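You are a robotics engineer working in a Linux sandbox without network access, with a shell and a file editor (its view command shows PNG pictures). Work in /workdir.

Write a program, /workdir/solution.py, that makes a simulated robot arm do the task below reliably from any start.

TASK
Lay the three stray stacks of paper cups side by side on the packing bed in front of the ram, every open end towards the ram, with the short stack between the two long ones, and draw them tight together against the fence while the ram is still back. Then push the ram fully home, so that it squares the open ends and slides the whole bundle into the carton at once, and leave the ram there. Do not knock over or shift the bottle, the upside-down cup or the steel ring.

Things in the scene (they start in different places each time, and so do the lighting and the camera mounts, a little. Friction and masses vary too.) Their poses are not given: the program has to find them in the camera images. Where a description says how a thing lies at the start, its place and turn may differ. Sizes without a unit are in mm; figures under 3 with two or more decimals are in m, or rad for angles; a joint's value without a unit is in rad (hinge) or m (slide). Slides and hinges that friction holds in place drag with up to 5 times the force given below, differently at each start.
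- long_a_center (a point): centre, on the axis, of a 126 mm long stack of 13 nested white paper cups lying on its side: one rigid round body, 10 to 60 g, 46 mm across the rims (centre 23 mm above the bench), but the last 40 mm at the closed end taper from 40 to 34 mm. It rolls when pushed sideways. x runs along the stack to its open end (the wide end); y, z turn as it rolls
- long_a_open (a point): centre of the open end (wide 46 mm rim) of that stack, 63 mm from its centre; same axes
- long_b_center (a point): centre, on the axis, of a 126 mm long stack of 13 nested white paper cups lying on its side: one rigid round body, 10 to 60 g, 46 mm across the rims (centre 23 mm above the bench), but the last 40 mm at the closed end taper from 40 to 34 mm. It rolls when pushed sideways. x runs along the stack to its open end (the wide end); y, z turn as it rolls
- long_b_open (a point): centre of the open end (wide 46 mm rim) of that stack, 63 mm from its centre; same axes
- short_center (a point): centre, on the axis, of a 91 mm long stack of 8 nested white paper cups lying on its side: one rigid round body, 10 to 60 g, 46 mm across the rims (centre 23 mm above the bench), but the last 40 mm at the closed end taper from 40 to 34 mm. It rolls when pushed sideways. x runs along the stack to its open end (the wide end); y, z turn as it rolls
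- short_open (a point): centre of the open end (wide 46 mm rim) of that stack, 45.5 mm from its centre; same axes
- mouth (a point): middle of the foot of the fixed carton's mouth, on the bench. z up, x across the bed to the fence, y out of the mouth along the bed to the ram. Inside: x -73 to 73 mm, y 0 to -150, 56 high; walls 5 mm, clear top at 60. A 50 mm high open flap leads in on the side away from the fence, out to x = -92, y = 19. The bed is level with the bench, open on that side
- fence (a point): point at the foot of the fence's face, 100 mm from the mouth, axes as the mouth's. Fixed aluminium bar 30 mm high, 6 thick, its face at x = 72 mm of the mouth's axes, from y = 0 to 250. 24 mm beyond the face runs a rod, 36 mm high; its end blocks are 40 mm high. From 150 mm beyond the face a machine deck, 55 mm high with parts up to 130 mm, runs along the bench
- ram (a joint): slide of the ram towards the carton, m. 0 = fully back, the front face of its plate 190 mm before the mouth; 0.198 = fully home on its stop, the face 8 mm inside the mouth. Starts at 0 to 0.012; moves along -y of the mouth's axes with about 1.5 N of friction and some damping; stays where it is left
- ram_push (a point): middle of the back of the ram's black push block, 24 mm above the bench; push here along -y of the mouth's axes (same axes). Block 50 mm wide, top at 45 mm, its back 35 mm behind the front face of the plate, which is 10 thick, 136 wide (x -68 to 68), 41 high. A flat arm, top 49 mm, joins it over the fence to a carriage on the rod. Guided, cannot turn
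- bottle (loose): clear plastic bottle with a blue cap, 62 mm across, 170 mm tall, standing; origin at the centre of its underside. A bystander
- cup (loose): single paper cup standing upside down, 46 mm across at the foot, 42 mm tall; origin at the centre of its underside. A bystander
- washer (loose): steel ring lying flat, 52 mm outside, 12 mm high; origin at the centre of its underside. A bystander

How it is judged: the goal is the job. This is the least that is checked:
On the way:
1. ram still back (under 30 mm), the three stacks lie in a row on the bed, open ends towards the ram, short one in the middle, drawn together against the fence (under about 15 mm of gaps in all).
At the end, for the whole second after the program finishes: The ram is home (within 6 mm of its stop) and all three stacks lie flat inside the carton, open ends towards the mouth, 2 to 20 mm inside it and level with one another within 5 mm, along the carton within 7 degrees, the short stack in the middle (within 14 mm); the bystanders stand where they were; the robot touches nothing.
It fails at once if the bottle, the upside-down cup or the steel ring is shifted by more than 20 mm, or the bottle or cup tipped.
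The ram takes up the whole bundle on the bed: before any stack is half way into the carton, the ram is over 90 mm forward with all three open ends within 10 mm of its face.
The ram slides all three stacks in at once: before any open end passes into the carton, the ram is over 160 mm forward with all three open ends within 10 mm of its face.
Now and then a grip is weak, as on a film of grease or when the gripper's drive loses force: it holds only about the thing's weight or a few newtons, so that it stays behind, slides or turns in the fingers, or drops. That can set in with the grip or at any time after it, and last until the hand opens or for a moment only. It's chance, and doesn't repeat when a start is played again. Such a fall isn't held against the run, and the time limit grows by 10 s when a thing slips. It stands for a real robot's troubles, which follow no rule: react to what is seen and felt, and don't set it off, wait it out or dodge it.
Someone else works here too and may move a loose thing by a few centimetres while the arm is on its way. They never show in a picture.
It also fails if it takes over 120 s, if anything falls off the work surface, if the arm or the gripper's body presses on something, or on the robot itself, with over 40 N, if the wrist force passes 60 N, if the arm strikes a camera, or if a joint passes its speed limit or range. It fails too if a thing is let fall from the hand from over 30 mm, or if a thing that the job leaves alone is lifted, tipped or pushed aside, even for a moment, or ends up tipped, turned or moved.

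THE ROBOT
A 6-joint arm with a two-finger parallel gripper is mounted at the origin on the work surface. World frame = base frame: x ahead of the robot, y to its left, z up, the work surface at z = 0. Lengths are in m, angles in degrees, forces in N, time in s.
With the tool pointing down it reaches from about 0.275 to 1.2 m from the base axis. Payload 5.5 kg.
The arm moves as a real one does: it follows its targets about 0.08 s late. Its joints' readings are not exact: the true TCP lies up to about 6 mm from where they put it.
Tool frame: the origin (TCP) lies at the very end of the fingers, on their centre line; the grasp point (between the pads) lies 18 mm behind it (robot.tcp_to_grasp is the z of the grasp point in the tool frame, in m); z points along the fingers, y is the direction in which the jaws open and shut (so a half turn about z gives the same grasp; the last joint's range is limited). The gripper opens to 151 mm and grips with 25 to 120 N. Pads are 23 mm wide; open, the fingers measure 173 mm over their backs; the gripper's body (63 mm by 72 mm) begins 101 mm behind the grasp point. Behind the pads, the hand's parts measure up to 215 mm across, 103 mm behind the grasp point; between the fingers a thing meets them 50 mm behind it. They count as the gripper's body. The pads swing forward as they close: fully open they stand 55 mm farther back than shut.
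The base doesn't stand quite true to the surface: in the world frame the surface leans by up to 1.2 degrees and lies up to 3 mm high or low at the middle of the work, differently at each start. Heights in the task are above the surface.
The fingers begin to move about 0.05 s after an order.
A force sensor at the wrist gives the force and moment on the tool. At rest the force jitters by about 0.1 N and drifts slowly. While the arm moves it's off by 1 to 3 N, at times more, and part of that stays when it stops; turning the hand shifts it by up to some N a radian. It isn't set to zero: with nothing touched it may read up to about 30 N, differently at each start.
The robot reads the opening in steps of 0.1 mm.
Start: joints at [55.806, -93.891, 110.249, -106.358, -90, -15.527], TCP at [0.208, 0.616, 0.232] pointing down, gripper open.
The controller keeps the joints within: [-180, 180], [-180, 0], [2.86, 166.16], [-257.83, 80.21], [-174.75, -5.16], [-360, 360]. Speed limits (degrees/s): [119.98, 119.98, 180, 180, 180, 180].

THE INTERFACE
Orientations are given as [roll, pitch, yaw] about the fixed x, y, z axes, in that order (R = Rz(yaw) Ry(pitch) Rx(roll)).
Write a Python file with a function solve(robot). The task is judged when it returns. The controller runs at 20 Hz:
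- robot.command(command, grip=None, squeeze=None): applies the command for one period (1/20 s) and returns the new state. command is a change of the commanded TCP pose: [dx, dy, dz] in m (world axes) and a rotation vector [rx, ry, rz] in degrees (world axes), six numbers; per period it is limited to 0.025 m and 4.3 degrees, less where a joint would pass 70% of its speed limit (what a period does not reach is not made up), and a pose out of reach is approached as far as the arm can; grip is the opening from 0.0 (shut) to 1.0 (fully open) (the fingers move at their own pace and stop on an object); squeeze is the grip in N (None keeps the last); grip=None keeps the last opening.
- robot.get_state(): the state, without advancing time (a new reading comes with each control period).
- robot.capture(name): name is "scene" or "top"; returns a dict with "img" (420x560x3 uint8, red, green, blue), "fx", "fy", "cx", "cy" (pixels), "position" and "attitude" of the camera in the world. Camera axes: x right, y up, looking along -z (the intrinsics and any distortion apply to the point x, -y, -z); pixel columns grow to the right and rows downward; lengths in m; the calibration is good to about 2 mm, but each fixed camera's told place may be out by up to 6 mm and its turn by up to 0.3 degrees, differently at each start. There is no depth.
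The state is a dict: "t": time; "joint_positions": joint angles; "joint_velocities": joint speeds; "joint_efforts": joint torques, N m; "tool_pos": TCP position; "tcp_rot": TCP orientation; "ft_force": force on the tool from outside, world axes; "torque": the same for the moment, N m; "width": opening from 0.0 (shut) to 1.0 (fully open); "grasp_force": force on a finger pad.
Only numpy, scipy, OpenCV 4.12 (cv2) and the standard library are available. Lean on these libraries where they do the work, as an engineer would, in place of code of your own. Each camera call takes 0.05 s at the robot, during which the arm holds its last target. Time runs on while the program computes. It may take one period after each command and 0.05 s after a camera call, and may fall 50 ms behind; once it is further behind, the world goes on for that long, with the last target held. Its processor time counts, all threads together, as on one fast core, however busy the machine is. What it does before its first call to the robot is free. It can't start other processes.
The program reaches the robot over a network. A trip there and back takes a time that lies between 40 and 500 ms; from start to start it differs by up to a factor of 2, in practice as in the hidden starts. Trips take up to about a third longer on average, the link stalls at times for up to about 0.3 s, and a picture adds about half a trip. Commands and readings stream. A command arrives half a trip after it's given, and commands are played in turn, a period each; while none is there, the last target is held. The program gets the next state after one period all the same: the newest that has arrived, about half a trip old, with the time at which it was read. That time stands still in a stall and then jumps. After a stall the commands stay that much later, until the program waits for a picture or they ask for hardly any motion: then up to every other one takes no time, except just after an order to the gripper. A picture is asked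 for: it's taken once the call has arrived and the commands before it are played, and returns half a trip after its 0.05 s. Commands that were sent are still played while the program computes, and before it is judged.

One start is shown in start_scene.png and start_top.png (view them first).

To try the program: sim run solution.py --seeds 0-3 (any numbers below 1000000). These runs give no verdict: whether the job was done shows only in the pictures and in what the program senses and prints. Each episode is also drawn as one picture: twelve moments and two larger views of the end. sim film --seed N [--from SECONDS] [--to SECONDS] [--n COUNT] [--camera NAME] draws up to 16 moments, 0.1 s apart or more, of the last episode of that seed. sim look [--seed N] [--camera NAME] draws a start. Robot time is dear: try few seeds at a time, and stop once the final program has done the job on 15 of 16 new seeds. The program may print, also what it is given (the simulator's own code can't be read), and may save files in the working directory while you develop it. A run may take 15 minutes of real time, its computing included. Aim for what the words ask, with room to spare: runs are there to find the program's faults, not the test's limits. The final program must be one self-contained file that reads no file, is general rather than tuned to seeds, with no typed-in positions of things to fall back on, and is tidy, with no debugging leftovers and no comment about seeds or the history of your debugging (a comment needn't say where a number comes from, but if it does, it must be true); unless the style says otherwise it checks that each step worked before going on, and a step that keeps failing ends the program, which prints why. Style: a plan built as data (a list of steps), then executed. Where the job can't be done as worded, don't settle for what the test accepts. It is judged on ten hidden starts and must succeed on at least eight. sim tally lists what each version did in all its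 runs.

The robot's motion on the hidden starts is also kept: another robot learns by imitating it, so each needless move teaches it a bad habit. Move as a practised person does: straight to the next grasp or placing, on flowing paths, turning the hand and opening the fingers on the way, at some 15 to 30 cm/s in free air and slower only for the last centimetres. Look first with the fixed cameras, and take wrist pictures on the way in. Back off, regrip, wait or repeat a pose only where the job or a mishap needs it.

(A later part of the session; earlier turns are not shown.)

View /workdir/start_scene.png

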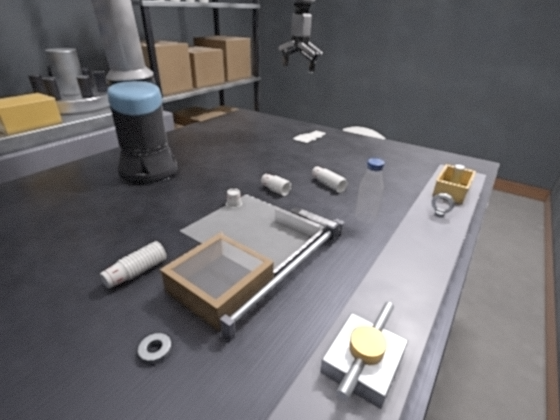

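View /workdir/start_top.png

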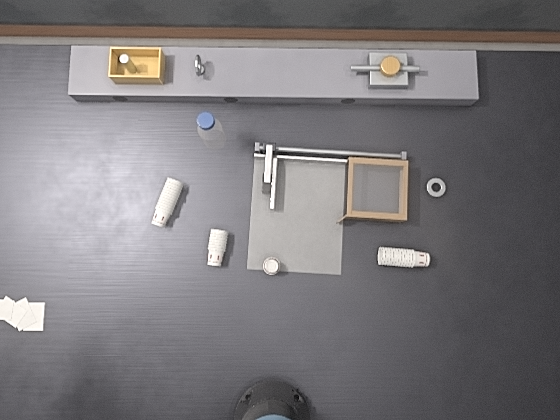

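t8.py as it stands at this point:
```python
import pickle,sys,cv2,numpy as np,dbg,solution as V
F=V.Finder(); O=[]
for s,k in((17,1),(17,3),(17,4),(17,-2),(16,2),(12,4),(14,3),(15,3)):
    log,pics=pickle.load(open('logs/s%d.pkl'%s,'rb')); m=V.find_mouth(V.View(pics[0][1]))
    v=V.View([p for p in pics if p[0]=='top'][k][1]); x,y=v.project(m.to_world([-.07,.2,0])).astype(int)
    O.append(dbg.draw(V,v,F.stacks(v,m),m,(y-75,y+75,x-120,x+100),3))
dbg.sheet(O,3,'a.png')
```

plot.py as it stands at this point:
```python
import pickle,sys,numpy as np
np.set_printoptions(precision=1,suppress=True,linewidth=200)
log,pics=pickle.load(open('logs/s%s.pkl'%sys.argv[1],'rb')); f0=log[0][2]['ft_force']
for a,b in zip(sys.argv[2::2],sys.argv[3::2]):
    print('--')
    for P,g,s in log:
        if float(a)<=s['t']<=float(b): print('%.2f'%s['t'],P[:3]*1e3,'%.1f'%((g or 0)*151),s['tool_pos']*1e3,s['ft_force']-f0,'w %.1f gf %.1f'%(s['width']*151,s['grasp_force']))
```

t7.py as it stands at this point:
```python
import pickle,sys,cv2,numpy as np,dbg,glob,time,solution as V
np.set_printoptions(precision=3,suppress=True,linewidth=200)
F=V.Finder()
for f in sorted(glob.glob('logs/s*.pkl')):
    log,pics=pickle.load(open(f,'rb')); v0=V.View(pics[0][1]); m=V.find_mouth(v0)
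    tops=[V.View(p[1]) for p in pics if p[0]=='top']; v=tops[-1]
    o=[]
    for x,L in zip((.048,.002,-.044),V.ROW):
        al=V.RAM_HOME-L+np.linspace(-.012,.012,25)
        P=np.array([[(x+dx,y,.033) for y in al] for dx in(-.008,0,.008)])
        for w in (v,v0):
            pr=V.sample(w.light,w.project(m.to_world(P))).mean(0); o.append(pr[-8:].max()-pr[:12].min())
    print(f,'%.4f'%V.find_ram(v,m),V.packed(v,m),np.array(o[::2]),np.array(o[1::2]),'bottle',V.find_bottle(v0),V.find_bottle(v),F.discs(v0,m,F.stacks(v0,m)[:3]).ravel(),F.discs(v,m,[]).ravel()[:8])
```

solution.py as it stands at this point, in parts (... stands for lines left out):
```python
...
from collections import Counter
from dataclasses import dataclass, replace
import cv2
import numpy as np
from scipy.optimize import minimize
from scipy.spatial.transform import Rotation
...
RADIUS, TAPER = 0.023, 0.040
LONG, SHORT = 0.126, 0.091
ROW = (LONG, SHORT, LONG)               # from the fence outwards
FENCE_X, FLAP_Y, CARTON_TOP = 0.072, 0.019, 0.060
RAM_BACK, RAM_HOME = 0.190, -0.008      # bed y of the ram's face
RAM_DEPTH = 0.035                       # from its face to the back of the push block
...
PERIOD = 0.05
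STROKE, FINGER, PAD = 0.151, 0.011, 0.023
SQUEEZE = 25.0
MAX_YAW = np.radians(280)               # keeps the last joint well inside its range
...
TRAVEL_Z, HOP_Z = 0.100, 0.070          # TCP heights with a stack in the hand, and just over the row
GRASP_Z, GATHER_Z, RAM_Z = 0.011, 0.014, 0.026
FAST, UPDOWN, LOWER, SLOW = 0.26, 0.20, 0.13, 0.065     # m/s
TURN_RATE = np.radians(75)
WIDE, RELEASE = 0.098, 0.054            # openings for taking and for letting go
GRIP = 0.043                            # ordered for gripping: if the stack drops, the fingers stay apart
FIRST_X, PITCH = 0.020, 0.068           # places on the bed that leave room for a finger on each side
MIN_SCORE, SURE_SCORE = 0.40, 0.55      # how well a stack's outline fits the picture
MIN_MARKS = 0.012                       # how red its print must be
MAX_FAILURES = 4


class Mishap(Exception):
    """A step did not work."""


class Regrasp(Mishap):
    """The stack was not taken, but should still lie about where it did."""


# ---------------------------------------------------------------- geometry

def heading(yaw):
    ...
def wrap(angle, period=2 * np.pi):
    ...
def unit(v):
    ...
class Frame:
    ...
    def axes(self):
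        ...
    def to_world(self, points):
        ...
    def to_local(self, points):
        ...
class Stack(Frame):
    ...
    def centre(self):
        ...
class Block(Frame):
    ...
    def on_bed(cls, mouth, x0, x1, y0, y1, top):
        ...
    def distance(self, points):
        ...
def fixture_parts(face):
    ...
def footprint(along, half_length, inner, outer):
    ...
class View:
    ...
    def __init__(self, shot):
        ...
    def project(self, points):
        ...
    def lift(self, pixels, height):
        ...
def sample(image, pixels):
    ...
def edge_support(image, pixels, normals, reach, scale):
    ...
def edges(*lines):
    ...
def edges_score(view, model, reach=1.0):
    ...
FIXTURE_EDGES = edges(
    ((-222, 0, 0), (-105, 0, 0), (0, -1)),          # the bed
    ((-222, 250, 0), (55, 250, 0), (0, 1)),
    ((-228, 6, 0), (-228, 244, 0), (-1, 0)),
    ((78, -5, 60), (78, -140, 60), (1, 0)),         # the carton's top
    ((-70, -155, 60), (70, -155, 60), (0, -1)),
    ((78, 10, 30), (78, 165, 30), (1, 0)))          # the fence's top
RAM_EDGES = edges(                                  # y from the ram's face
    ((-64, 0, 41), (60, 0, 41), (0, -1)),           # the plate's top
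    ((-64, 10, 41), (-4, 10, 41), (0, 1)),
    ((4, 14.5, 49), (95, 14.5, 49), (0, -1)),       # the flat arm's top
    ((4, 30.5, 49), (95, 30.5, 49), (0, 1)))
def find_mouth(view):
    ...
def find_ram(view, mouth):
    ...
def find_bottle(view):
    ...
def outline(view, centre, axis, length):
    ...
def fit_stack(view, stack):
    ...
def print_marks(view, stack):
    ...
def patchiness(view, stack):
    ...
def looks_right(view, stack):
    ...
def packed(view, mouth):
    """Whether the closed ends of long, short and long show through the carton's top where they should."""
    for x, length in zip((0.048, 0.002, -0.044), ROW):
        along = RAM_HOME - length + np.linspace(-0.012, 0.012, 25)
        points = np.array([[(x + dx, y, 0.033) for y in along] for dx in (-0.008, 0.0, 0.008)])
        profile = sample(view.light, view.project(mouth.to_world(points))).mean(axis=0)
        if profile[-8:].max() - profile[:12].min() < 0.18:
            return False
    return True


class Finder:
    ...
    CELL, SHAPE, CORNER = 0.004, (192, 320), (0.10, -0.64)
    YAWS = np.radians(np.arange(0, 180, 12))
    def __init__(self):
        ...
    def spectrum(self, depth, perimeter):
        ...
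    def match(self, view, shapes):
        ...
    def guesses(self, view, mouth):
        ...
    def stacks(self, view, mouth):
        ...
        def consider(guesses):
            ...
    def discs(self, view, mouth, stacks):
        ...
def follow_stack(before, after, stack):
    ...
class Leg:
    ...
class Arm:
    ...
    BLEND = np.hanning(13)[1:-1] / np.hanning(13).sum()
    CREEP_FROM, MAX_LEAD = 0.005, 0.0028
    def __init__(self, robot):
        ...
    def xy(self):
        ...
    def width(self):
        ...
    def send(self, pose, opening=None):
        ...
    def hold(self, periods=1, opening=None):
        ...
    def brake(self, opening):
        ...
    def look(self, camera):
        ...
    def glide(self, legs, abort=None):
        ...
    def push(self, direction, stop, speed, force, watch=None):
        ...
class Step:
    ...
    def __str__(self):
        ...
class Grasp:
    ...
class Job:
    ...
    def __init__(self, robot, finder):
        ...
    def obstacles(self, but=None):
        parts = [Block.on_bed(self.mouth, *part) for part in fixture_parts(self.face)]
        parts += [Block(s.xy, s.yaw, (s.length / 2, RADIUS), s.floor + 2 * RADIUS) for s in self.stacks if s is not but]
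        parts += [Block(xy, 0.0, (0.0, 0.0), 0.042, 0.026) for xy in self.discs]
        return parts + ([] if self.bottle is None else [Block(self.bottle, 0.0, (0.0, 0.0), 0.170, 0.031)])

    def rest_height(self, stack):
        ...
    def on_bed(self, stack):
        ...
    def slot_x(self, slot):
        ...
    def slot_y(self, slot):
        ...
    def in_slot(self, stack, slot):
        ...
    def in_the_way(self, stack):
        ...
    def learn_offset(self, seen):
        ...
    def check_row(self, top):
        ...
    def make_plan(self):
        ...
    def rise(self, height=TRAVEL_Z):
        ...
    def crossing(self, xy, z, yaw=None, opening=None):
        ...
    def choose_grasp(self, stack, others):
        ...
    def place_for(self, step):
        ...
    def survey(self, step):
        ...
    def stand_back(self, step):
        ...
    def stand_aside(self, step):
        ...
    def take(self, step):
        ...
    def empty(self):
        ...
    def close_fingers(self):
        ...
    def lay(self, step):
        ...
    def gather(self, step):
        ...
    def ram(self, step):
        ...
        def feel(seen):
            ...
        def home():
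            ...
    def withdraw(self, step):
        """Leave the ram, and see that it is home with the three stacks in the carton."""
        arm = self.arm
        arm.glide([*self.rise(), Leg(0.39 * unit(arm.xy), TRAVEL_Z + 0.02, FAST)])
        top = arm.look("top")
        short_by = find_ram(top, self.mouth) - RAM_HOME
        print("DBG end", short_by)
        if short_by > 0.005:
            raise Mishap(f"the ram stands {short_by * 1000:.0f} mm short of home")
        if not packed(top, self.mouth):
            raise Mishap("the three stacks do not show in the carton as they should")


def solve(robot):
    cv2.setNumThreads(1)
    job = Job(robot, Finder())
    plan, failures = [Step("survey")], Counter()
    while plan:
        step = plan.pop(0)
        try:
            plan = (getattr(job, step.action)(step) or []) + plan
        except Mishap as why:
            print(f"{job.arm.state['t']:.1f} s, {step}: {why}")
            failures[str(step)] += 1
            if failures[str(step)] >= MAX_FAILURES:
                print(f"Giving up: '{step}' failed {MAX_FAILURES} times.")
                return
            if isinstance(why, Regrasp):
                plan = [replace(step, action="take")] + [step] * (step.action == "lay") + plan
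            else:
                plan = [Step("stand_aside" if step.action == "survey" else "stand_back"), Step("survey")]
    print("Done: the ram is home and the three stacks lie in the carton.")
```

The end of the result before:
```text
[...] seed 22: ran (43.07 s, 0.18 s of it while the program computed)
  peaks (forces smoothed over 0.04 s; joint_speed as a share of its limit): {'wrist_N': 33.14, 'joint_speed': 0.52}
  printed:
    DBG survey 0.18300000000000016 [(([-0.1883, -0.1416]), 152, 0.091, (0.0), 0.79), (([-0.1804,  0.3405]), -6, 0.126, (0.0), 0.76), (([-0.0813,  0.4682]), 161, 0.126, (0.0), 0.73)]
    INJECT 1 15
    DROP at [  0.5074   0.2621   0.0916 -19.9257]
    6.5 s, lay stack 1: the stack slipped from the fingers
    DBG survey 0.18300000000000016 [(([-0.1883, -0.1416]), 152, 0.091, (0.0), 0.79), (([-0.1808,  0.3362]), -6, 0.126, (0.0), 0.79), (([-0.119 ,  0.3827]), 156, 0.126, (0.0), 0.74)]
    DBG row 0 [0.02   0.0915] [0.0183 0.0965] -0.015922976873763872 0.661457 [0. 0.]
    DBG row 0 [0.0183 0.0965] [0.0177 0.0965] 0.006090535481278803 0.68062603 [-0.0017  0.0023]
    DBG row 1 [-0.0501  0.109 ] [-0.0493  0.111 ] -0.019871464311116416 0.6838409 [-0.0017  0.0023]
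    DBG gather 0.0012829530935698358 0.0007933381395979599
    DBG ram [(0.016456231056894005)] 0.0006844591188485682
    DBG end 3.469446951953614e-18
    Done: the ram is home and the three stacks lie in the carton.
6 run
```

```bash
cd /workdir; cat > t8.py <<'E'
import pickle,sys,cv2,numpy as np,dbg,solution as V
F=V.Finder(); O=[]
for s,k in((15,3),(15,4),(20,3),(20,-3),(12,3),(21,1)):
    log,pics=pickle.load(open('logs/s%d.pkl'%s,'rb')); m=V.find_mouth(V.View(pics[0][1]))
    v=V.View([p for p in pics if p[0]=='top'][k][1]); x,y=v.project(m.to_world([-.07,.1,0])).astype(int)
    O.append(dbg.draw(V,v,[],m,(y-75,y+75,x-110,x+110),3))
dbg.sheet(O,3,'a.png')
E
python3 t8.py; python3 plot.py 15 27.5 35 | awk 'NR%3==0' | cut -c1-110
```

View /workdir/a.png

```text
28.04 [490.2 -23.3  99.4] 64.0 [490.2 -23.3 100. ] [-0.9  0.2  0.4] w 64.0 gf 0.0
28.21 [490.2 -23.3  91.2] 64.0 [490.2 -23.3 100. ] [-1.   0.3  0.5] w 64.0 gf 0.0
28.36 [490.2 -23.3  69.4] 64.0 [490.2 -23.3  99.8] [-0.6  0.2  0.5] w 64.0 gf 0.0
28.50 [490.2 -23.3  42.6] 64.0 [490.3 -23.3  96.8] [-0.5 -0.   0.3] w 64.0 gf 0.0
28.63 [490.2 -23.3  22.7] 64.0 [490.5 -23.4  86.2] [-1.3  0.9  1.4] w 64.0 gf 0.0
28.79 [490.2 -23.3  13.3] 64.0 [490.4 -23.4  60.5] [-2.1 -0.5  0.7] w 64.0 gf 0.0
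28.95 [490.2 -23.3  11.1] 64.0 [490.1 -23.2  33.9] [-0.9 -0.1 -0.4] w 64.0 gf 0.0
29.11 [490.2 -23.3  11. ] 43.0 [489.9 -23.2  17.4] [-1.5 -0.4  0.3] w 64.0 gf 0.0
29.23 [490.2 -23.3  11. ] 43.0 [490.  -23.2  12.2] [-1.1 -0.1 -0.1] w 64.0 gf 0.0
29.41 [490.2 -23.3  11. ] 43.0 [490.1 -23.3  10.9] [-1.  -0.1  0.5] w 64.0 gf 0.0
29.52 [490.2 -23.3  11. ] 43.0 [490.2 -23.3  11. ] [-0.9  0.1  0.4] w 49.7 gf 0.0
29.71 [490.2 -23.3  11.6] 43.0 [490.4 -23.3  11.2] [-1.7  0.8  4.8] w 44.8 gf 25.0
29.86 [490.2 -23.3  19.8] 43.0 [490.4 -23.3  11.2] [-1.8  0.8  4.8] w 44.8 gf 25.0
30.01 [490.2 -23.3  41.6] 43.0 [490.4 -23.3  11.2] [-0.4  0.3  1.8] w 44.8 gf 25.4
30.15 [490.3 -23.6  70.2] 43.0 [490.  -23.2  13.2] [-0.8  0.2 -0.4] w 44.8 gf 25.6
30.29 [491.1 -27.   91.6] 43.0 [489.8 -23.1  24.6] [-0.8  0.3 -1.5] w 44.8 gf 25.6
30.45 [493.  -35.4  98.8] 43.0 [490.  -23.2  50.8] [-0.3 -0.4 -1.4] w 44.8 gf 25.6
30.60 [494.9 -43.6  93.7] 43.0 [490.6 -24.4  78.3] [-1.7 -0.9  0.6] w 44.8 gf 25.6
30.73 [495.6 -46.6  79. ] 43.0 [491.7 -28.7  94.2] [-1.6  0.6  1.6] w 44.8 gf 25.6
30.88 [495.7 -46.8  59.9] 43.0 [493.7 -37.   98.7] [-0.6 -1.1  1.2] w 44.8 gf 25.6
31.06 [495.7 -46.8  41.5] 43.0 [495.5 -45.1  89.6] [-0.3  0.8  0.9] w 44.8 gf 25.6
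31.19 [495.7 -46.8  27. ] 45.5 [495.8 -46.7  75. ] [-0.3  0.2  0.1] w 44.8 gf 25.6
31.36 [495.7 -46.8  16.8] 45.5 [495.7 -46.8  53.6] [-0.2 -0.3  0.6] w 44.8 gf 25.6
31.51 [495.7 -46.8  10.8] 45.5 [495.6 -46.7  37. ] [-0.1 -0.1 -0.2] w 45.1 gf 19.1
31.65 [495.7 -46.8   9.1] 45.5 [495.5 -46.7  24.4] [-0.3 -0.1 -0.1] w 45.5 gf 9.7
31.81 [495.7 -46.8   9. ] 54.0 [495.5 -46.7  14.7] [ 0.1  0.6 -0.1] w 45.5 gf 9.7
31.94 [495.7 -46.8   9.1] 54.0 [495.6 -46.7  10.4] [-1.4  2.7 11.2] w 45.5 gf 10.5
32.11 [495.7 -46.8  13.6] 54.0 [496.4 -46.9   9.6] [1.2 0.7 3.1] w 46.1 gf 2.0
32.21 [495.6 -46.7  30.9] 54.0 [495.7 -46.8   9. ] [-0.3  0.1  0.5] w 54.0 gf 0.0
32.41 [492.9 -45.6  54.6] 54.0 [495.6 -46.7  10.5] [-0.3 -0.   0.5] w 54.0 gf 0.0
32.56 [481.9 -41.   67.7] 0.0 [495.3 -46.6  16.4] [-0.2  0.6 -0.6] w 54.0 gf 0.0
32.70 [464.9 -34.   69. ] 0.0 [495.2 -46.6  34.8] [-0.4 -0.4 -0.6] w 54.0 gf 0.0
32.85 [452.4 -28.8  61.5] 0.0 [491.7 -45.1  57.5] [ 0.6 -0.4  1.8] w 54.0 gf 0.0
32.99 [448.5 -27.1  44.8] 0.0 [480.4 -40.5  68.3] [0.3 0.  1.7] w 34.3 gf 0.0
33.15 [448.3 -27.   26.5] 0.0 [462.7 -33.1  68.3] [-1.7  1.1  1.8] w 9.0 gf 0.0
33.31 [448.3 -27.   16.2] 0.0 [451.4 -28.3  58.4] [-1.3 -0.6  1.1] w 0.0 gf 0.0
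33.45 [448.3 -27.   14. ] 0.0 [448.6 -27.1  41.7] [-1.3  0.9  0.7] w -0.0 gf 0.0
33.59 [451.3 -27.3  14. ] 0.0 [448.2 -27.   25.2] [-0.4 -0.3 -0.3] w -0.0 gf 0.0
33.73 [461.2 -28.2  14. ] 0.0 [448.  -26.9  16.3] [-0.4 -0.1 -0.2] w 0.0 gf 0.0
33.89 [471.7 -29.2  14. ] 0.0 [448.2 -27.   14. ] [-0.9 -0.1  0.3] w -0.0 gf 0.0
34.03 [482.2 -30.2  14. ] 0.0 [451.9 -27.3  13.9] [-1.4 -0.1  0.5] w -0.0 gf 0.0
34.17 [492.6 -31.1  14. ] 0.0 [460.6 -28.2  14. ] [-1.   0.1  0.3] w -0.0 gf 0.0
34.26 [503.1 -32.1  14. ] 0.0 [467.  -28.8  14. ] [-1.1  0.4  0.1] w -0.0 gf 0.0
34.48 [513.5 -33.1  14. ] 0.0 [482.1 -30.2  14. ] [-1.5 -0.   0.6] w 0.0 gf 0.0
34.61 [524.  -34.1  14. ] 0.0 [489.  -30.9  14.1] [ 0.3 -0.   0.7] w -0.0 gf 0.0
34.78 [531.5 -34.8  14. ] 0.0 [496.  -31.4  14. ] [-0.4 -0.6  0.3] w -0.0 gf 0.0
34.95 [532.5 -34.9  14. ] 0.0 [507.6 -32.6  14. ] [-0.2  0.7  0.7] w -0.0 gf 0.0
```

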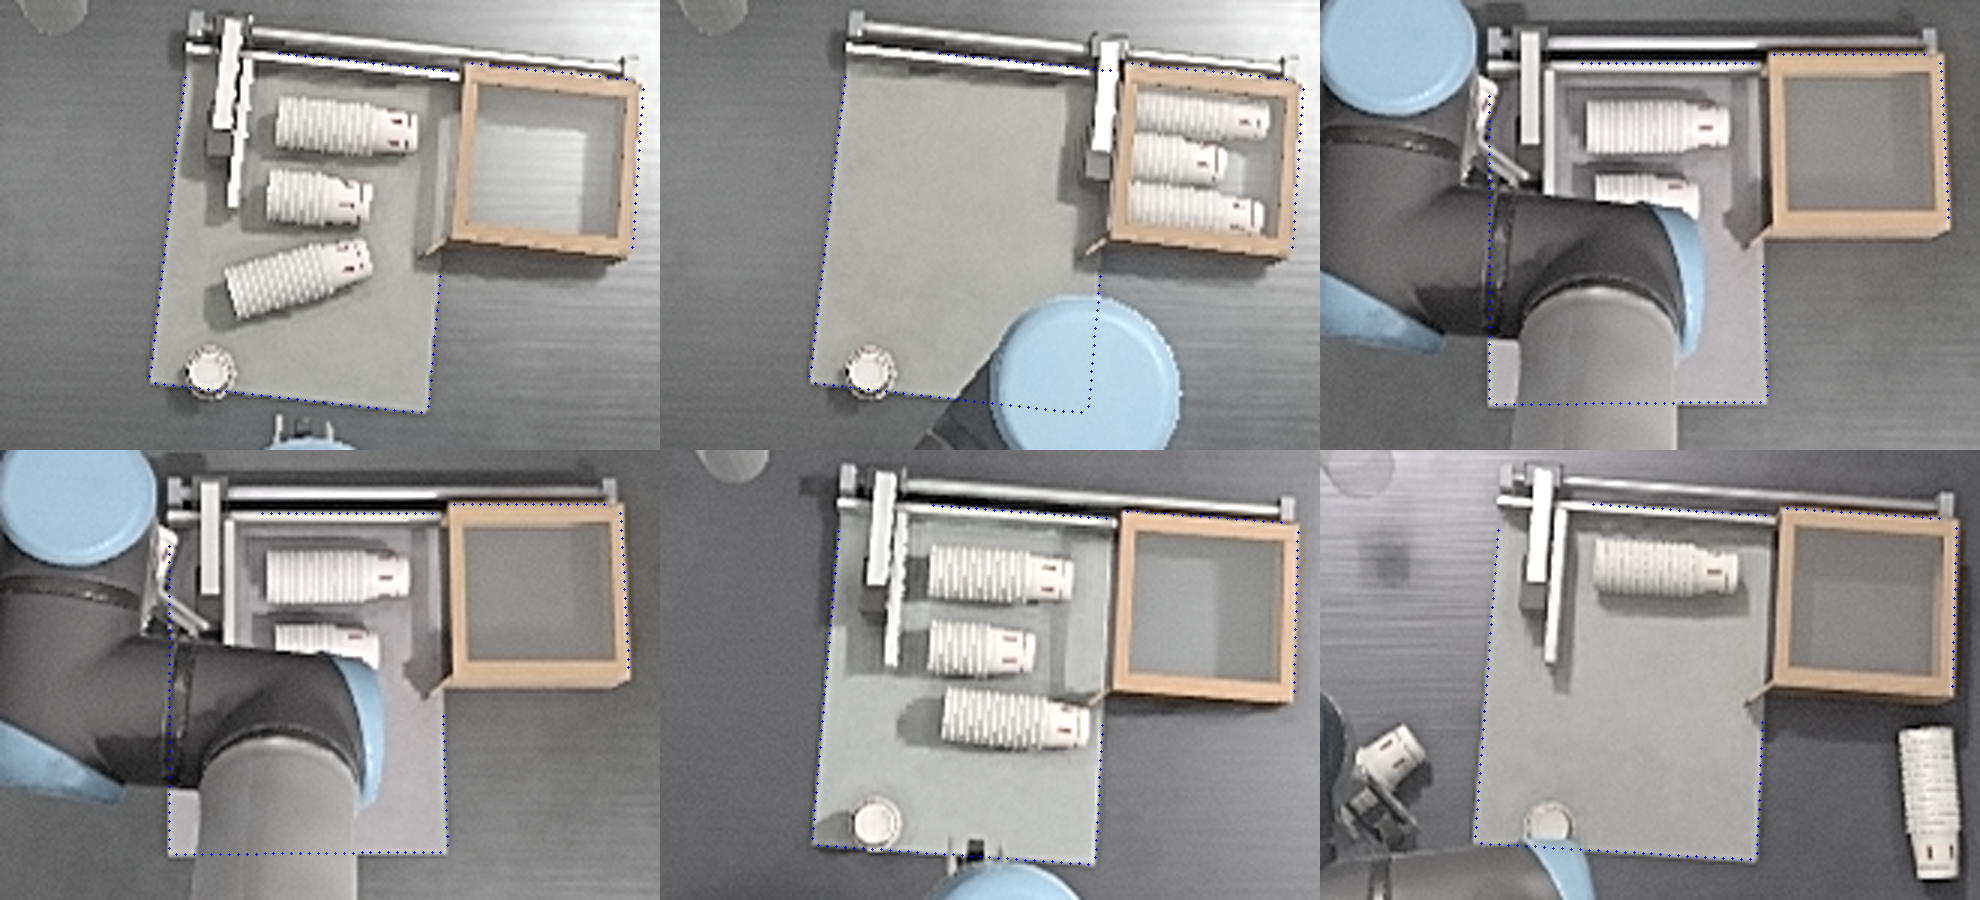

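```bash
cd /workdir; python3 - <<'E'
import re
s=open('solution.py').read()
def rep(a,b):
    global s
    assert s.count(a)==1,(s.count(a),a); s=s.replace(a,b)
rep("profile = sample(view.light, view.project(mouth.to_world(points))).mean(axis=0)","profile = sample(view.paper, view.project(mouth.to_world(points))).mean(axis=0)")
rep('''        parts += [Block(s.xy, s.yaw, (s.length / 2, RADIUS), s.floor + 2 * RADIUS) for s in self.stacks if s is not but]
''','''        # Stacks count as narrower than they are: one that a finger brushes rolls aside.
        parts += [Block(s.xy, s.yaw, (s.length / 2, RADIUS - 0.005), s.floor + 2 * RADIUS)
                  for s in self.stacks if s is not but]
''')
rep('''class Regrasp(Mishap):''','''class Hopeless(Mishap):
    """Trying again would not help."""


class Regrasp(Mishap):''')
rep('raise Mishap("the three stacks do not show','raise Hopeless("the three stacks do not show')
rep('''            if failures[str(step)] >= MAX_FAILURES:
                print(f"Giving up: '{step}' failed {MAX_FAILURES} times.")
''','''            if isinstance(why, Hopeless) or failures[str(step)] >= MAX_FAILURES:
                print(f"Giving up at '{step}': {why}.")
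''')
open('solution_dbg.py','w').write(s)
s=re.sub(r'^ *print\("DBG.*\n','',s,flags=re.M)
open('solution.py','w').write(s)
E
sed -i 's#/workdir/solution.py#/workdir/solution_dbg.py#' dev*.py
cat > t7.py <<'E'
import pickle,sys,cv2,numpy as np,dbg,glob,time,solution as V
np.set_printoptions(precision=2,suppress=True,linewidth=200)
for f in sorted(glob.glob('logs/s*.pkl')):
    log,pics=pickle.load(open(f,'rb')); tops=[V.View(p[1]) for p in pics if p[0]=='top']; v0=tops[0]; m=V.find_mouth(v0); v=tops[-1]
    if V.find_ram(v,m)>0: continue
    o=[]
    for x,L in zip((.048,.002,-.044),V.ROW):
        al=V.RAM_HOME-L+np.linspace(-.012,.012,25)
        P=np.array([[(x+dx,y,.033) for y in al] for dx in(-.008,0,.008)])
        for w in (v,v0):
            pr=V.sample(w.paper,w.project(m.to_world(P))).mean(0); o.append(pr[-8:].max()-pr[:12].min())
    print(f,V.packed(v,m),V.packed(v0,m),np.array(o[::2]),np.array(o[1::2]))
E
python3 t7.py; cat solution.py | sed -n '1,75p;345,800p'
```

```text
logs/s11.pkl True False [0.45 0.36 0.36] [0.03 0.   0.  ]
logs/s13.pkl True False [0.58 0.6  0.56] [-0.01  0.    0.01]
logs/s14.pkl True False [0.47 0.48 0.54] [ 0.02  0.   -0.01]
logs/s15.pkl False False [0.41 0.17 0.43] [ 0.01 -0.    0.  ]
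logs/s17.pkl True False [0.49 0.6  0.52] [-0.06  0.   -0.05]
logs/s18.pkl True False [0.32 0.36 0.31] [ 0.01 -0.    0.01]
logs/s19.pkl True False [0.58 0.62 0.56] [-0.01  0.1  -0.  ]
logs/s2.pkl True False [0.62 0.61 0.63] [0.02 0.   0.05]
logs/s20.pkl True False [0.43 0.44 0.34] [0.02 0.   0.02]
logs/s21.pkl True False [0.51 0.61 0.52] [0.01 0.01 0.01]
logs/s22.pkl True False [0.44 0.55 0.43] [ 0.01  0.01 -0.  ]
logs/s3.pkl True False [0.57 0.65 0.48] [ 0.01  0.   -0.  ]
logs/s4.pkl True False [0.39 0.39 0.33] [0.05 0.   0.01]
logs/s5.pkl True False [0.56 0.63 0.58] [-0.03  0.01 -0.01]
logs/s6.pkl True False [0.4  0.47 0.35] [ 0.02 -0.    0.01]
logs/s7.pkl True False [0.44 0.56 0.44] [0.01 0.   0.  ]
logs/s8.pkl True False [0.52 0.54 0.41] [0.01 0.04 0.  ]
logs/s9.pkl True False [0.59 0.63 0.63] [0.01 0.01 0.01]
"""Lay three cup stacks in a row before the ram, draw them to the fence, and ram them into the carton.

The top camera finds everything. The scene camera, which can see under the hand, checks a stack just
before it is taken. The job is a list of steps; each checks its own result, and after a mishap the
bench is looked at again and the list is made anew from what is seen.

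Lengths are in m and angles in rad. "Bed" coordinates are those of the carton's mouth: x to the fence,
y to the ram.
"""
from collections import Counter
from dataclasses import dataclass, replace

import cv2
import numpy as np
from scipy.optimize import minimize
from scipy.spatial.transform import Rotation

# The things
RADIUS, TAPER = 0.023, 0.040
LONG, SHORT = 0.126, 0.091
ROW = (LONG, SHORT, LONG)               # from the fence outwards
FENCE_X, FLAP_Y, CARTON_TOP = 0.072, 0.019, 0.060
RAM_BACK, RAM_HOME = 0.190, -0.008      # bed y of the ram's face
RAM_DEPTH = 0.035                       # from its face to the back of the push block

# The hand
PERIOD = 0.05
STROKE, FINGER, PAD = 0.151, 0.011, 0.023
SQUEEZE = 25.0
MAX_YAW = np.radians(280)               # keeps the last joint well inside its range

# The way of working
TRAVEL_Z, HOP_Z = 0.100, 0.070          # TCP heights with a stack in the hand, and just over the row
GRASP_Z, GATHER_Z, RAM_Z = 0.011, 0.014, 0.026
FAST, UPDOWN, LOWER, SLOW = 0.26, 0.20, 0.13, 0.065     # m/s
TURN_RATE = np.radians(75)
WIDE, RELEASE = 0.098, 0.054            # openings for taking and for letting go
GRIP = 0.043                            # ordered for gripping: if the stack drops, the fingers stay apart
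FIRST_X, PITCH = 0.020, 0.068           # places on the bed that leave room for a finger on each side
MIN_SCORE, SURE_SCORE = 0.40, 0.55      # how well a stack's outline fits the picture
MIN_MARKS = 0.012                       # how red its print must be
MAX_FAILURES = 4


class Mishap(Exception):
    """A step did not work."""


class Hopeless(Mishap):
    """Trying again would not help."""


class Regrasp(Mishap):
    """The stack was not taken, but should still lie about where it did."""


# ---------------------------------------------------------------- geometry

def heading(yaw):
    return np.array([np.cos(yaw), np.sin(yaw)])


def wrap(angle, period=2 * np.pi):
    return (angle + period / 2) % period - period / 2


def unit(v):
    return v / np.linalg.norm(v, axis=-1, keepdims=True)


@dataclass(eq=False)
class Frame:
    """A place and a turn on the bench."""
    xy: np.ndarray
    yaw: float
        size = np.hypot(di, dj) + 0.06
        inflow = cv2.dft(np.float32(-np.gradient(di / size, axis=0) - np.gradient(dj / size, axis=1)))
        return np.array([cv2.idft(cv2.mulSpectrums(inflow, shape, 0), flags=cv2.DFT_SCALE | cv2.DFT_REAL_OUTPUT)
                         for shape in shapes])

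    def guesses(self, view, mouth):
        """At each promising place, best first: the long and the short stack that would fit there."""
        maps = self.match(view, self.bars).reshape(2, -1, *self.SHAPE)
        best = maps.max(axis=1)
        either = best.max(axis=0) * (mouth.to_local(self.cells)[..., 0] < FENCE_X + 0.13)
        for _ in range(24):
            i, j = np.unravel_index(either.argmax(), self.SHAPE)
            corner, pair = np.maximum([i - 6, j - 6], 0), []
            for k, length in enumerate((LONG, SHORT)):
                near = best[k, corner[0]:i + 7, corner[1]:j + 7]
                a, b = corner + np.unravel_index(near.argmax(), near.shape)
                pair.append(Stack(self.cells[a, b], self.YAWS[maps[k, :, a, b].argmax()], length, score=near.max()))
            yield pair
            box = np.s_[max(i - 20, 0):i + 21, max(j - 20, 0):j + 21]
            local = np.abs(max(pair, key=lambda s: s.score).to_local(self.cells[box]))
            either[box][np.all(local < (0.05, 0.026), axis=2)] = 0
            either[i, j] = 0

    def stacks(self, view, mouth):
        """The two long stacks and the short one, as far as they can be seen."""
        fits, found = [], []

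        def consider(guesses):
            for guess in guesses:
                marks = print_marks(view, guess)
                if abs(marks) > MIN_MARKS:
                    fit = fit_stack(view, replace(guess, yaw=guess.yaw + np.pi * (marks < 0)))
                    if looks_right(view, fit):
                        fits.append(fit)
            found.clear()
            for fit in sorted(fits, key=lambda s: -s.score):
                wanted = sum(s.length == fit.length for s in found) < ROW.count(fit.length)
                if wanted and not any(np.all(np.abs(s.to_local(fit.xy)) < (s.length / 2, 0.03)) for s in found):
                    found.append(fit)

        for pair in self.guesses(view, mouth):
            consider(pair)
            if sum(s.score > SURE_SCORE for s in found) == 3:
                return found
        # A stack that touches others along its sides hardly shows in the search, so try beside those found.
        for stack in list(found):
            consider(Stack(stack.to_world([end * (stack.length - length) / 2, side * 2 * RADIUS]), stack.yaw, length)
                     for length in (LONG, SHORT) for side in (-1, 1) for end in (-1, 1))
        return found

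    def discs(self, view, mouth, stacks):
        """Where the small round bystanders, the cup and the ring, stand."""
        local = mouth.to_local(self.cells)
        free = (local[..., 0] < FENCE_X + 0.13) & (np.abs(local[..., 0] - 0.025) > 0.1) | (np.abs(local[..., 1] - 0.045) > 0.21)
        for stack in stacks:
            free &= np.any(np.abs(stack.to_local(self.cells)) > (stack.length / 2 + 0.01, 0.035), axis=2)
        scores = self.match(view, self.disc).max(axis=0) * free
        peaks = (scores == cv2.dilate(scores, np.ones((11, 11)))) & (scores > 0.5)
        return self.cells[peaks]


def follow_stack(before, after, stack):
    """Find a stack's patch of an earlier picture in a later one: its shift on the bench, and the likeness."""
    reach = 20
    pixels = outline(before, stack.centre, np.r_[heading(stack.yaw), 0], stack.length)[0]
    low, high = np.int32(pixels.min(axis=0)) - 3, np.int32(pixels.max(axis=0)) + 4
    mask = np.zeros((high - low)[::-1], np.uint8)
    cv2.fillConvexPoly(mask, cv2.convexHull(np.int32(np.round(pixels - low))), 1)
    mask = cv2.dilate(mask, np.ones((5, 5)))
    patches = []
    for view, margin in ((before, 0), (after, reach)):
        size = high - low + 2 * (margin + 8)
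        patch = cv2.getRectSubPix(view.paper, tuple(map(int, size)), tuple((low + high - 1) / 2))
        patches.append((patch - cv2.GaussianBlur(patch, (0, 0), 4))[8:-8, 8:-8])
    likeness = np.nan_to_num(cv2.matchTemplate(patches[1], patches[0], cv2.TM_CCOEFF_NORMED, mask=mask))
    weight = np.exp((likeness - likeness.max()) / 0.03)
    shift = np.sum(np.indices(likeness.shape)[::-1] * weight, axis=(1, 2)) / weight.sum() - reach
    return after.lift(after.project(stack.centre) + shift, stack.centre[2]) - stack.xy, likeness.max()


# ---------------------------------------------------------------- motion

@dataclass
class Leg:
    """A straight piece of a path. An opening is ordered as the piece begins."""
    xy: np.ndarray
    z: float
    speed: float
    yaw: float = None
    opening: float = None


class Arm:
    """Keeps the commanded pose (x, y, z, yaw) of the downward-pointing hand and moves it smoothly."""
    BLEND = np.hanning(13)[1:-1] / np.hanning(13).sum()
    CREEP_FROM, MAX_LEAD = 0.005, 0.0028

    def __init__(self, robot):
        self.robot = robot
        self.state = robot.get_state()
        self.pose = np.r_[self.state["tool_pos"], np.radians(self.state["tcp_rot"][2])]
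        self.last_move = np.zeros(4)
        self.pressing = None    # the direction in which the fingers press on something after a push

    @property
    def xy(self):
        return self.pose[:2].copy()

    @property
    def width(self):
        return self.state["width"] * STROKE

    def send(self, pose, opening=None):
        move = pose - self.pose
        grip = None if opening is None else opening / STROKE
        self.state = self.robot.command([*move[:3], 0.0, 0.0, np.degrees(move[3])], grip=grip, squeeze=SQUEEZE)
        self.pose, self.last_move = np.array(pose), move

    def hold(self, periods=1, opening=None):
        for _ in range(periods):
            self.send(self.pose, opening)

    def brake(self, opening):
        """Come to rest over a few periods, but stop sinking at once."""
        move = self.last_move.copy()
        move[2] = max(move[2], 0.0)
        for share in (0.75, 0.5, 0.25, 0.0):
            self.send(self.pose + share * move, opening)

    def look(self, camera):
        view = View(self.robot.capture(camera))
        self.state = self.robot.get_state()
        return view

    def glide(self, legs, abort=None):
        """Run through the legs without stopping, rounding the corners; False if abort() cut that short."""
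        self.pressing = None
        knots, times, orders = [self.pose], [0.0], {}
        for leg in legs:
            knot = np.r_[leg.xy, leg.z, knots[-1][3] if leg.yaw is None else leg.yaw]
            move = knot - knots[-1]
            if leg.opening is not None:
                orders[round(times[-1] / PERIOD) + len(self.BLEND) // 2] = leg.opening
            knots.append(knot)
            times.append(times[-1] + max(np.linalg.norm(move[:3]) / leg.speed, abs(move[3]) / TURN_RATE, 1e-3))
        lead = len(self.BLEND) - 1
        ticks = np.arange(1 - lead, np.ceil(times[-1] / PERIOD) + lead + 1) * PERIOD
        path = np.array([np.convolve(np.interp(ticks, times, c), self.BLEND, "valid") for c in np.array(knots).T]).T
        for tick, pose in enumerate(path):
            self.send(pose, orders.get(tick))
            if abort and abort():
                return False
        return True

    def push(self, direction, stop, speed, force, watch=None):
        """Push along a level direction until a finger feels `force`; return how far the hand went.

        stop() tells how far on the stop is expected, speed(gone) how fast to go. From shortly before
        the stop the target leads the hand by a small step at most, which bounds the force however
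        late the readings come.
        """
        start, gone, rate = self.pose.copy(), 0.0, 0.0
        self.pressing = direction
        for _ in range(400):
            seen = (self.state["tool_pos"][:2] - start[:2]) @ direction
            if watch:
                watch(seen)
            if self.state["grasp_force"] > force:
                return seen
            if seen > stop() + 0.025:
                break
            near = stop() - self.CREEP_FROM
            rate = min(speed(gone), np.sqrt(0.5 * max(near - gone, 0)) + 0.007, rate + 0.4 * PERIOD)
            gone = max(gone, min(gone + rate * PERIOD, max(near, seen) + self.MAX_LEAD))
            self.send(start + np.r_[gone * direction, 0, 0])
        raise Mishap("the hand met no stop where one was expected")


# ---------------------------------------------------------------- the job

@dataclass
class Step:
    """action names a method of Job. A stack without a slot in the row is only put out of the way."""
    action: str
    stack: Stack = None
    slot: int = None

    def __str__(self):
        if self.stack is None:
            return self.action
        return f"{self.action} " + ("a stack that is in the way" if self.slot is None else f"stack {self.slot + 1}")


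@dataclass
class Grasp:
    """How the held stack was taken."""
    axis: np.ndarray    # its direction as it lay
    along: float        # the hand's commanded place along it
    hand_yaw: float     # the hand's yaw less the stack's
    z: float            # the hand's height when the stack meets the bed
    width: float


class Job:
    """What is known of the bench, and the steps. Places are as the top camera tells them."""

    def __init__(self, robot, finder):
        self.arm, self.finder = Arm(robot), finder
        self.start = self.arm.pose.copy()
        self.mouth = self.face = self.scene = self.bottle = self.grasp = None
        self.stacks, self.first_seen, self.discs = [], [], []
        self.row = []                   # the stacks that lie in their slots, from the fence outwards
        self.gathered = False
        self.grasp_z = GRASP_Z
        self.offset = np.zeros(2)       # where the camera sees the hand, less where it was sent
        self.sightings = []             # what the stacks laid so far have told of the offset
        self.unchecked = None           # for the stack last laid: its place if there is no offset, and the offset's effect

    # -- what is where

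    def obstacles(self, but=None):
        parts = [Block.on_bed(self.mouth, *part) for part in fixture_parts(self.face)]
        # Stacks count as narrower than they are: one that a finger brushes rolls aside.
        parts += [Block(s.xy, s.yaw, (s.length / 2, RADIUS - 0.005), s.floor + 2 * RADIUS)
                  for s in self.stacks if s is not but]
        parts += [Block(xy, 0.0, (0.0, 0.0), 0.042, 0.026) for xy in self.discs]
        return parts + ([] if self.bottle is None else [Block(self.bottle, 0.0, (0.0, 0.0), 0.170, 0.031)])

    def rest_height(self, stack):
        """How high the fixture holds up the middle of a stack that has fallen onto it."""
        along = np.linspace(-1, 1, 21) * (stack.length / 2 - 0.008)
        points = stack.to_world(np.c_[along, 0 * along])
        parts = [Block.on_bed(self.mouth, *part) for part in fixture_parts(self.face)]
        heights = np.max([part.top * (part.distance(points) <= 0) for part in parts], axis=0)
        behind, ahead = along[:10, None], along[11:]
        return np.max((heights[:10, None] * ahead - heights[11:] * behind) / (ahead - behind))

    def on_bed(self, stack):
        """Bed x of a stack's centre, bed y of its open end, and its angle from pointing at the ram."""
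        x, y = self.mouth.to_local(stack.xy)
        return x, y + stack.length / 2, wrap(stack.yaw - self.mouth.yaw - np.pi / 2)

    def slot_x(self, slot):
        if slot == 0:
            return FIRST_X
        x, _, skew = self.on_bed(self.row[slot - 1])
        return x - PITCH - 0.03 * abs(skew)

    def slot_y(self, slot):
        """Bed y for the open end: a long stack then lies midway between the ram and the carton or its flap."""
        return ((FLAP_Y if slot == 2 else 0.0) + LONG + self.face) / 2

    def in_slot(self, stack, slot):
        """Whether a stack lies well enough for gathering and ramming to do the rest."""
        x, open_end, skew = self.on_bed(stack)
        nearest = LONG + FLAP_Y + 0.006 if slot == 2 else LONG - 0.004
        # A stack at the ram whose outline is doubtful may be leaning on the plate.
        farthest = self.face + (0.003 if stack.score > SURE_SCORE else -0.005)
        return (stack.length == ROW[slot] and stack.floor == 0 and nearest < open_end < farthest
                and abs(skew) < (0.12 if slot == 2 else 0.2)
                and max(FIRST_X - slot * PITCH - 0.02, self.slot_x(slot) - 0.025) < x < self.slot_x(slot) + 0.04)

    def in_the_way(self, stack):
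        lane = Block.on_bed(self.mouth, FIRST_X - 2 * PITCH - 0.06, FENCE_X, 0.01, self.face, 0.0)
        return lane.distance(stack.to_world(np.outer([-0.4, 0, 0.4], [stack.length, 0]))).min() < RADIUS

    def learn_offset(self, seen):
        """Least squares for the offset, from where the stacks were put down and where they were then seen."""
        expected, effect = self.unchecked
        self.sightings.append((self.mouth.axes() @ effect, self.mouth.axes() @ (seen.xy - expected)))
        noise = np.array([0.001, 0.003])
        rows = np.vstack([np.eye(2) / 0.005] + [m / noise[:, None] for m, _ in self.sightings])
        misses = np.concatenate([np.zeros(2)] + [miss / noise for _, miss in self.sightings])
        self.offset = np.linalg.lstsq(rows, misses, rcond=None)[0]

    def check_row(self, top):
        """See that the stacks laid so far still lie in their slots."""
        for slot, laid in enumerate(self.row):
            seen = fit_stack(top, fit_stack(top, laid))
            if seen.score < MIN_SCORE or print_marks(top, seen) < MIN_MARKS / 2 or not self.in_slot(seen, slot):
                raise Mishap(f"stack {slot + 1} does not lie in its place on the bed")
            if laid is self.row[-1]:
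                self.learn_offset(seen)
            laid.xy, laid.yaw = seen.xy, seen.yaw
        self.unchecked = None

    # -- planning

    def make_plan(self):
        self.row, loose = [], list(self.stacks)
        while len(self.row) < 3 and (lying := [s for s in loose if self.in_slot(s, len(self.row))]):
            self.row.append(lying[0])
            loose.remove(lying[0])
        loose.sort(key=lambda s: (-s.floor, not self.in_the_way(s), np.linalg.norm(s.xy - self.arm.xy)))
        moves = []
        for slot in range(len(self.row), 3):
            moves.append((next(s for s in loose if s.length == ROW[slot]), slot))
            loose.remove(moves[-1][0])
        blocking = [stack for stack, _ in moves[1:] if self.in_the_way(stack)]
        if blocking:
            return [Step("take", blocking[0]), Step("lay", blocking[0]), Step("stand_back"), Step("survey")]
        plan = [Step(action, stack, slot) for stack, slot in moves for action in ("take", "lay")]
        return plan + [Step("gather"), Step("ram"), Step("withdraw")]

    def rise(self, height=TRAVEL_Z):
        """Legs up to that height. After a push the fingers first come away, so as not to drag anything."""
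        arm = self.arm
        if arm.pressing is not None:
            clear = arm.xy - 0.012 * arm.pressing
            return [Leg(clear, arm.pose[2], 0.08), Leg(clear, height, UPDOWN)]
        return [Leg(arm.xy, height, UPDOWN)] if arm.pose[2] < height - 0.005 else []

    def crossing(self, xy, z, yaw=None, opening=None):
        """Legs to a point up in the free air: straight, unless that passes too near the bottle."""
        start = self.arm.xy
        if self.bottle is not None:
            line = xy - start
            share = (self.bottle - start) @ line / max(line @ line, 1e-9)
            away = start + share * line - self.bottle
            if 0 < share < 1 and np.linalg.norm(away) < 0.12:
                turned = None if yaw is None else self.arm.pose[3] + share * (yaw - self.arm.pose[3])
                return [Leg(self.bottle + 0.13 * unit(away), z, FAST, turned, opening), Leg(xy, z, FAST, yaw)]
        return [Leg(xy, z, FAST, yaw, opening)]

    def choose_grasp(self, stack, others):
        """The place along the stack, near its centre of mass, and the opening that give the fingers most room."""
        best, choice = 0.001, None
        rims_begin = TAPER - stack.length / 2
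        for along in 0.007 + np.array([0, 0.008, -0.008, 0.016, -0.016, 0.024]):
            if along < rims_begin + 0.004:
                continue
            for opening in (WIDE, 0.086, 0.074, 0.064, 0.056):
                reach = opening / 2
                fingers = footprint(along, PAD / 2, RADIUS + 0.007, reach + FINGER)
                knuckles = footprint(along, PAD, reach, reach + 0.032)
                room = reach - RADIUS
                for block in others:
                    if block.top > stack.floor + 0.005:
                        part = knuckles if block.top > stack.floor + 0.055 else fingers
                        room = min(room, block.distance(stack.to_world(np.vstack([fingers, part]))).min())
                merit = room - 0.25 * abs(along - 0.007) * min(1.0, room / 0.01)
                if merit > best:
                    best, choice = merit, (along, opening)
                if room > 0.015:
                    return along, opening
        if choice is None:
            raise Mishap("there is no room for the fingers beside the stack")
        return choice

    def place_for(self, step):
        """Where the held stack is to lie."""
        length = step.stack.length
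        if step.slot is not None:
            centre = self.mouth.to_world([self.slot_x(step.slot), self.slot_y(step.slot) - length / 2])
            return Stack(centre, self.mouth.yaw + np.pi / 2, length)
        others = [s.xy for s in self.stacks if s is not step.stack]
        free = max(self.first_seen, key=lambda s: np.linalg.norm(s.xy - others, axis=1).min())
        return Stack(free.xy, free.yaw, length)

    # -- steps

    def survey(self, step):
        """Look over the whole bench and return the steps that remain."""
        top = self.arm.look("top")
        self.mouth = self.mouth or find_mouth(top)
        self.face = find_ram(top, self.mouth)
        if self.gathered:
            return [Step("ram"), Step("withdraw")]
        if self.face < RAM_BACK - 0.028:
            raise Mishap("the ram is not back")
        self.scene = self.arm.look("scene")
        stacks = self.finder.stacks(top, self.mouth)
        if len(stacks) < 3:
            raise Mishap(f"only {len(stacks)} of the three stacks can be seen lying down")
        for stack in stacks:
            pixel = top.project(stack.centre)
            for _ in range(2):
                stack.floor = self.rest_height(stack)
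                stack.xy = top.lift(pixel, stack.centre[2])
        self.stacks, self.unchecked = stacks, None
        self.first_seen = self.first_seen or [replace(s) for s in stacks]
        self.discs = self.finder.discs(top, self.mouth, stacks)
        bottle = find_bottle(top)
        self.bottle = self.bottle if bottle is None else bottle
        return self.make_plan()

    def stand_back(self, step):
        """Draw the hand in towards the base, out of the top camera's way."""
        arm = self.arm
        arm.glide(self.rise() + self.crossing(0.31 * unit(arm.xy), max(arm.pose[2], TRAVEL_Z)))

    def stand_aside(self, step):
        """Go back to where the hand began, from where the arm hides nothing."""
        if np.linalg.norm(self.arm.xy - self.start[:2]) > 0.01:
            by_way_of = 0.42 * unit(unit(self.arm.xy) + unit(self.start[:2]))
            self.arm.glide([Leg(by_way_of, self.start[2], FAST), Leg(self.start[:2], self.start[2], FAST)])

    def take(self, step):
        arm, stack = self.arm, step.stack
        others = self.obstacles(but=stack)
        along, opening = self.choose_grasp(stack, others)
        turn = wrap(self.place_for(step).yaw - stack.yaw)
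        yaws = [y for y in wrap(stack.yaw) + np.pi * np.arange(-2, 3) if max(abs(y), abs(y + turn)) < MAX_YAW]
        yaw = min(yaws, key=lambda y: abs(y - arm.pose[3]))
        spot, above = stack.to_world([along, 0]) - self.offset, TRAVEL_Z + stack.floor
        arm.glide(self.rise(above) + self.crossing(spot, above, yaw, opening))

        shift, likeness = follow_stack(self.scene, arm.look("scene"), stack)
        moved = np.linalg.norm(shift)
        if likeness < (0.7 if moved < 0.004 else 0.85) or moved > 0.06:
            raise Mishap("the stack no longer lies as it was seen")
        legs = []
        if moved >= 0.004:
            stack = replace(stack, xy=stack.xy + shift)
            along, opening = self.choose_grasp(stack, others)
            spot = stack.to_world([along, 0]) - self.offset
            legs = [Leg(spot, above - 0.02, UPDOWN, opening=opening)]
        z = stack.floor + self.grasp_z
        arm.glide(legs + [Leg(spot, z + 0.02, UPDOWN), Leg(spot, z, 1.5 * SLOW)])

        try:
            self.close_fingers()
        except Mishap:
            arm.hold(3, max(arm.width + 0.008, RELEASE))
            raise
        self.grasp = Grasp(heading(stack.yaw), stack.to_local(spot)[0], yaw - stack.yaw, max(z - stack.floor, GRASP_Z), arm.width)

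    def empty(self):
        return self.arm.width < GRIP + 0.0005 and self.arm.state["grasp_force"] < 1.0

    def close_fingers(self):
        """Close on the stack. Meanwhile the arm is clear of the bed, so the stack last laid is checked."""
        arm = self.arm
        upward = arm.state["ft_force"][2]
        arm.hold(opening=GRIP)
        top = arm.look("top") if self.unchecked else None
        for _ in range(40):
            force = arm.state["grasp_force"]
            if force > SQUEEZE / 2 or self.empty() or (force > 0.5 and arm.width < 2 * RADIUS + 0.0003):
                break
            arm.hold()
        if arm.width > 2 * RADIUS + 0.002 and arm.state["ft_force"][2] - upward > 12:
            self.grasp_z += 0.006
            raise Regrasp("the closing fingers met the bench")
        if arm.width < GRIP + 0.001:
            self.grasp_z = max(self.grasp_z - 0.003, GRASP_Z - 0.006)   # the pads may have been too high
        if self.empty() or arm.width > 2 * RADIUS + 0.003:
            raise Mishap(f"the fingers closed to {arm.width * 1000:.0f} mm, not on the stack's rims")
        if top:
            self.check_row(top)

    def lay(self, step):
        arm, grasp, laid = self.arm, self.grasp, self.place_for(step)
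        taken_at = arm.xy
        yaw = arm.pose[3] + wrap(laid.yaw + grasp.hand_yaw - arm.pose[3])
        # The offset shifts the stack with the hand here, and shifted the hand along the stack at the grasp.
```

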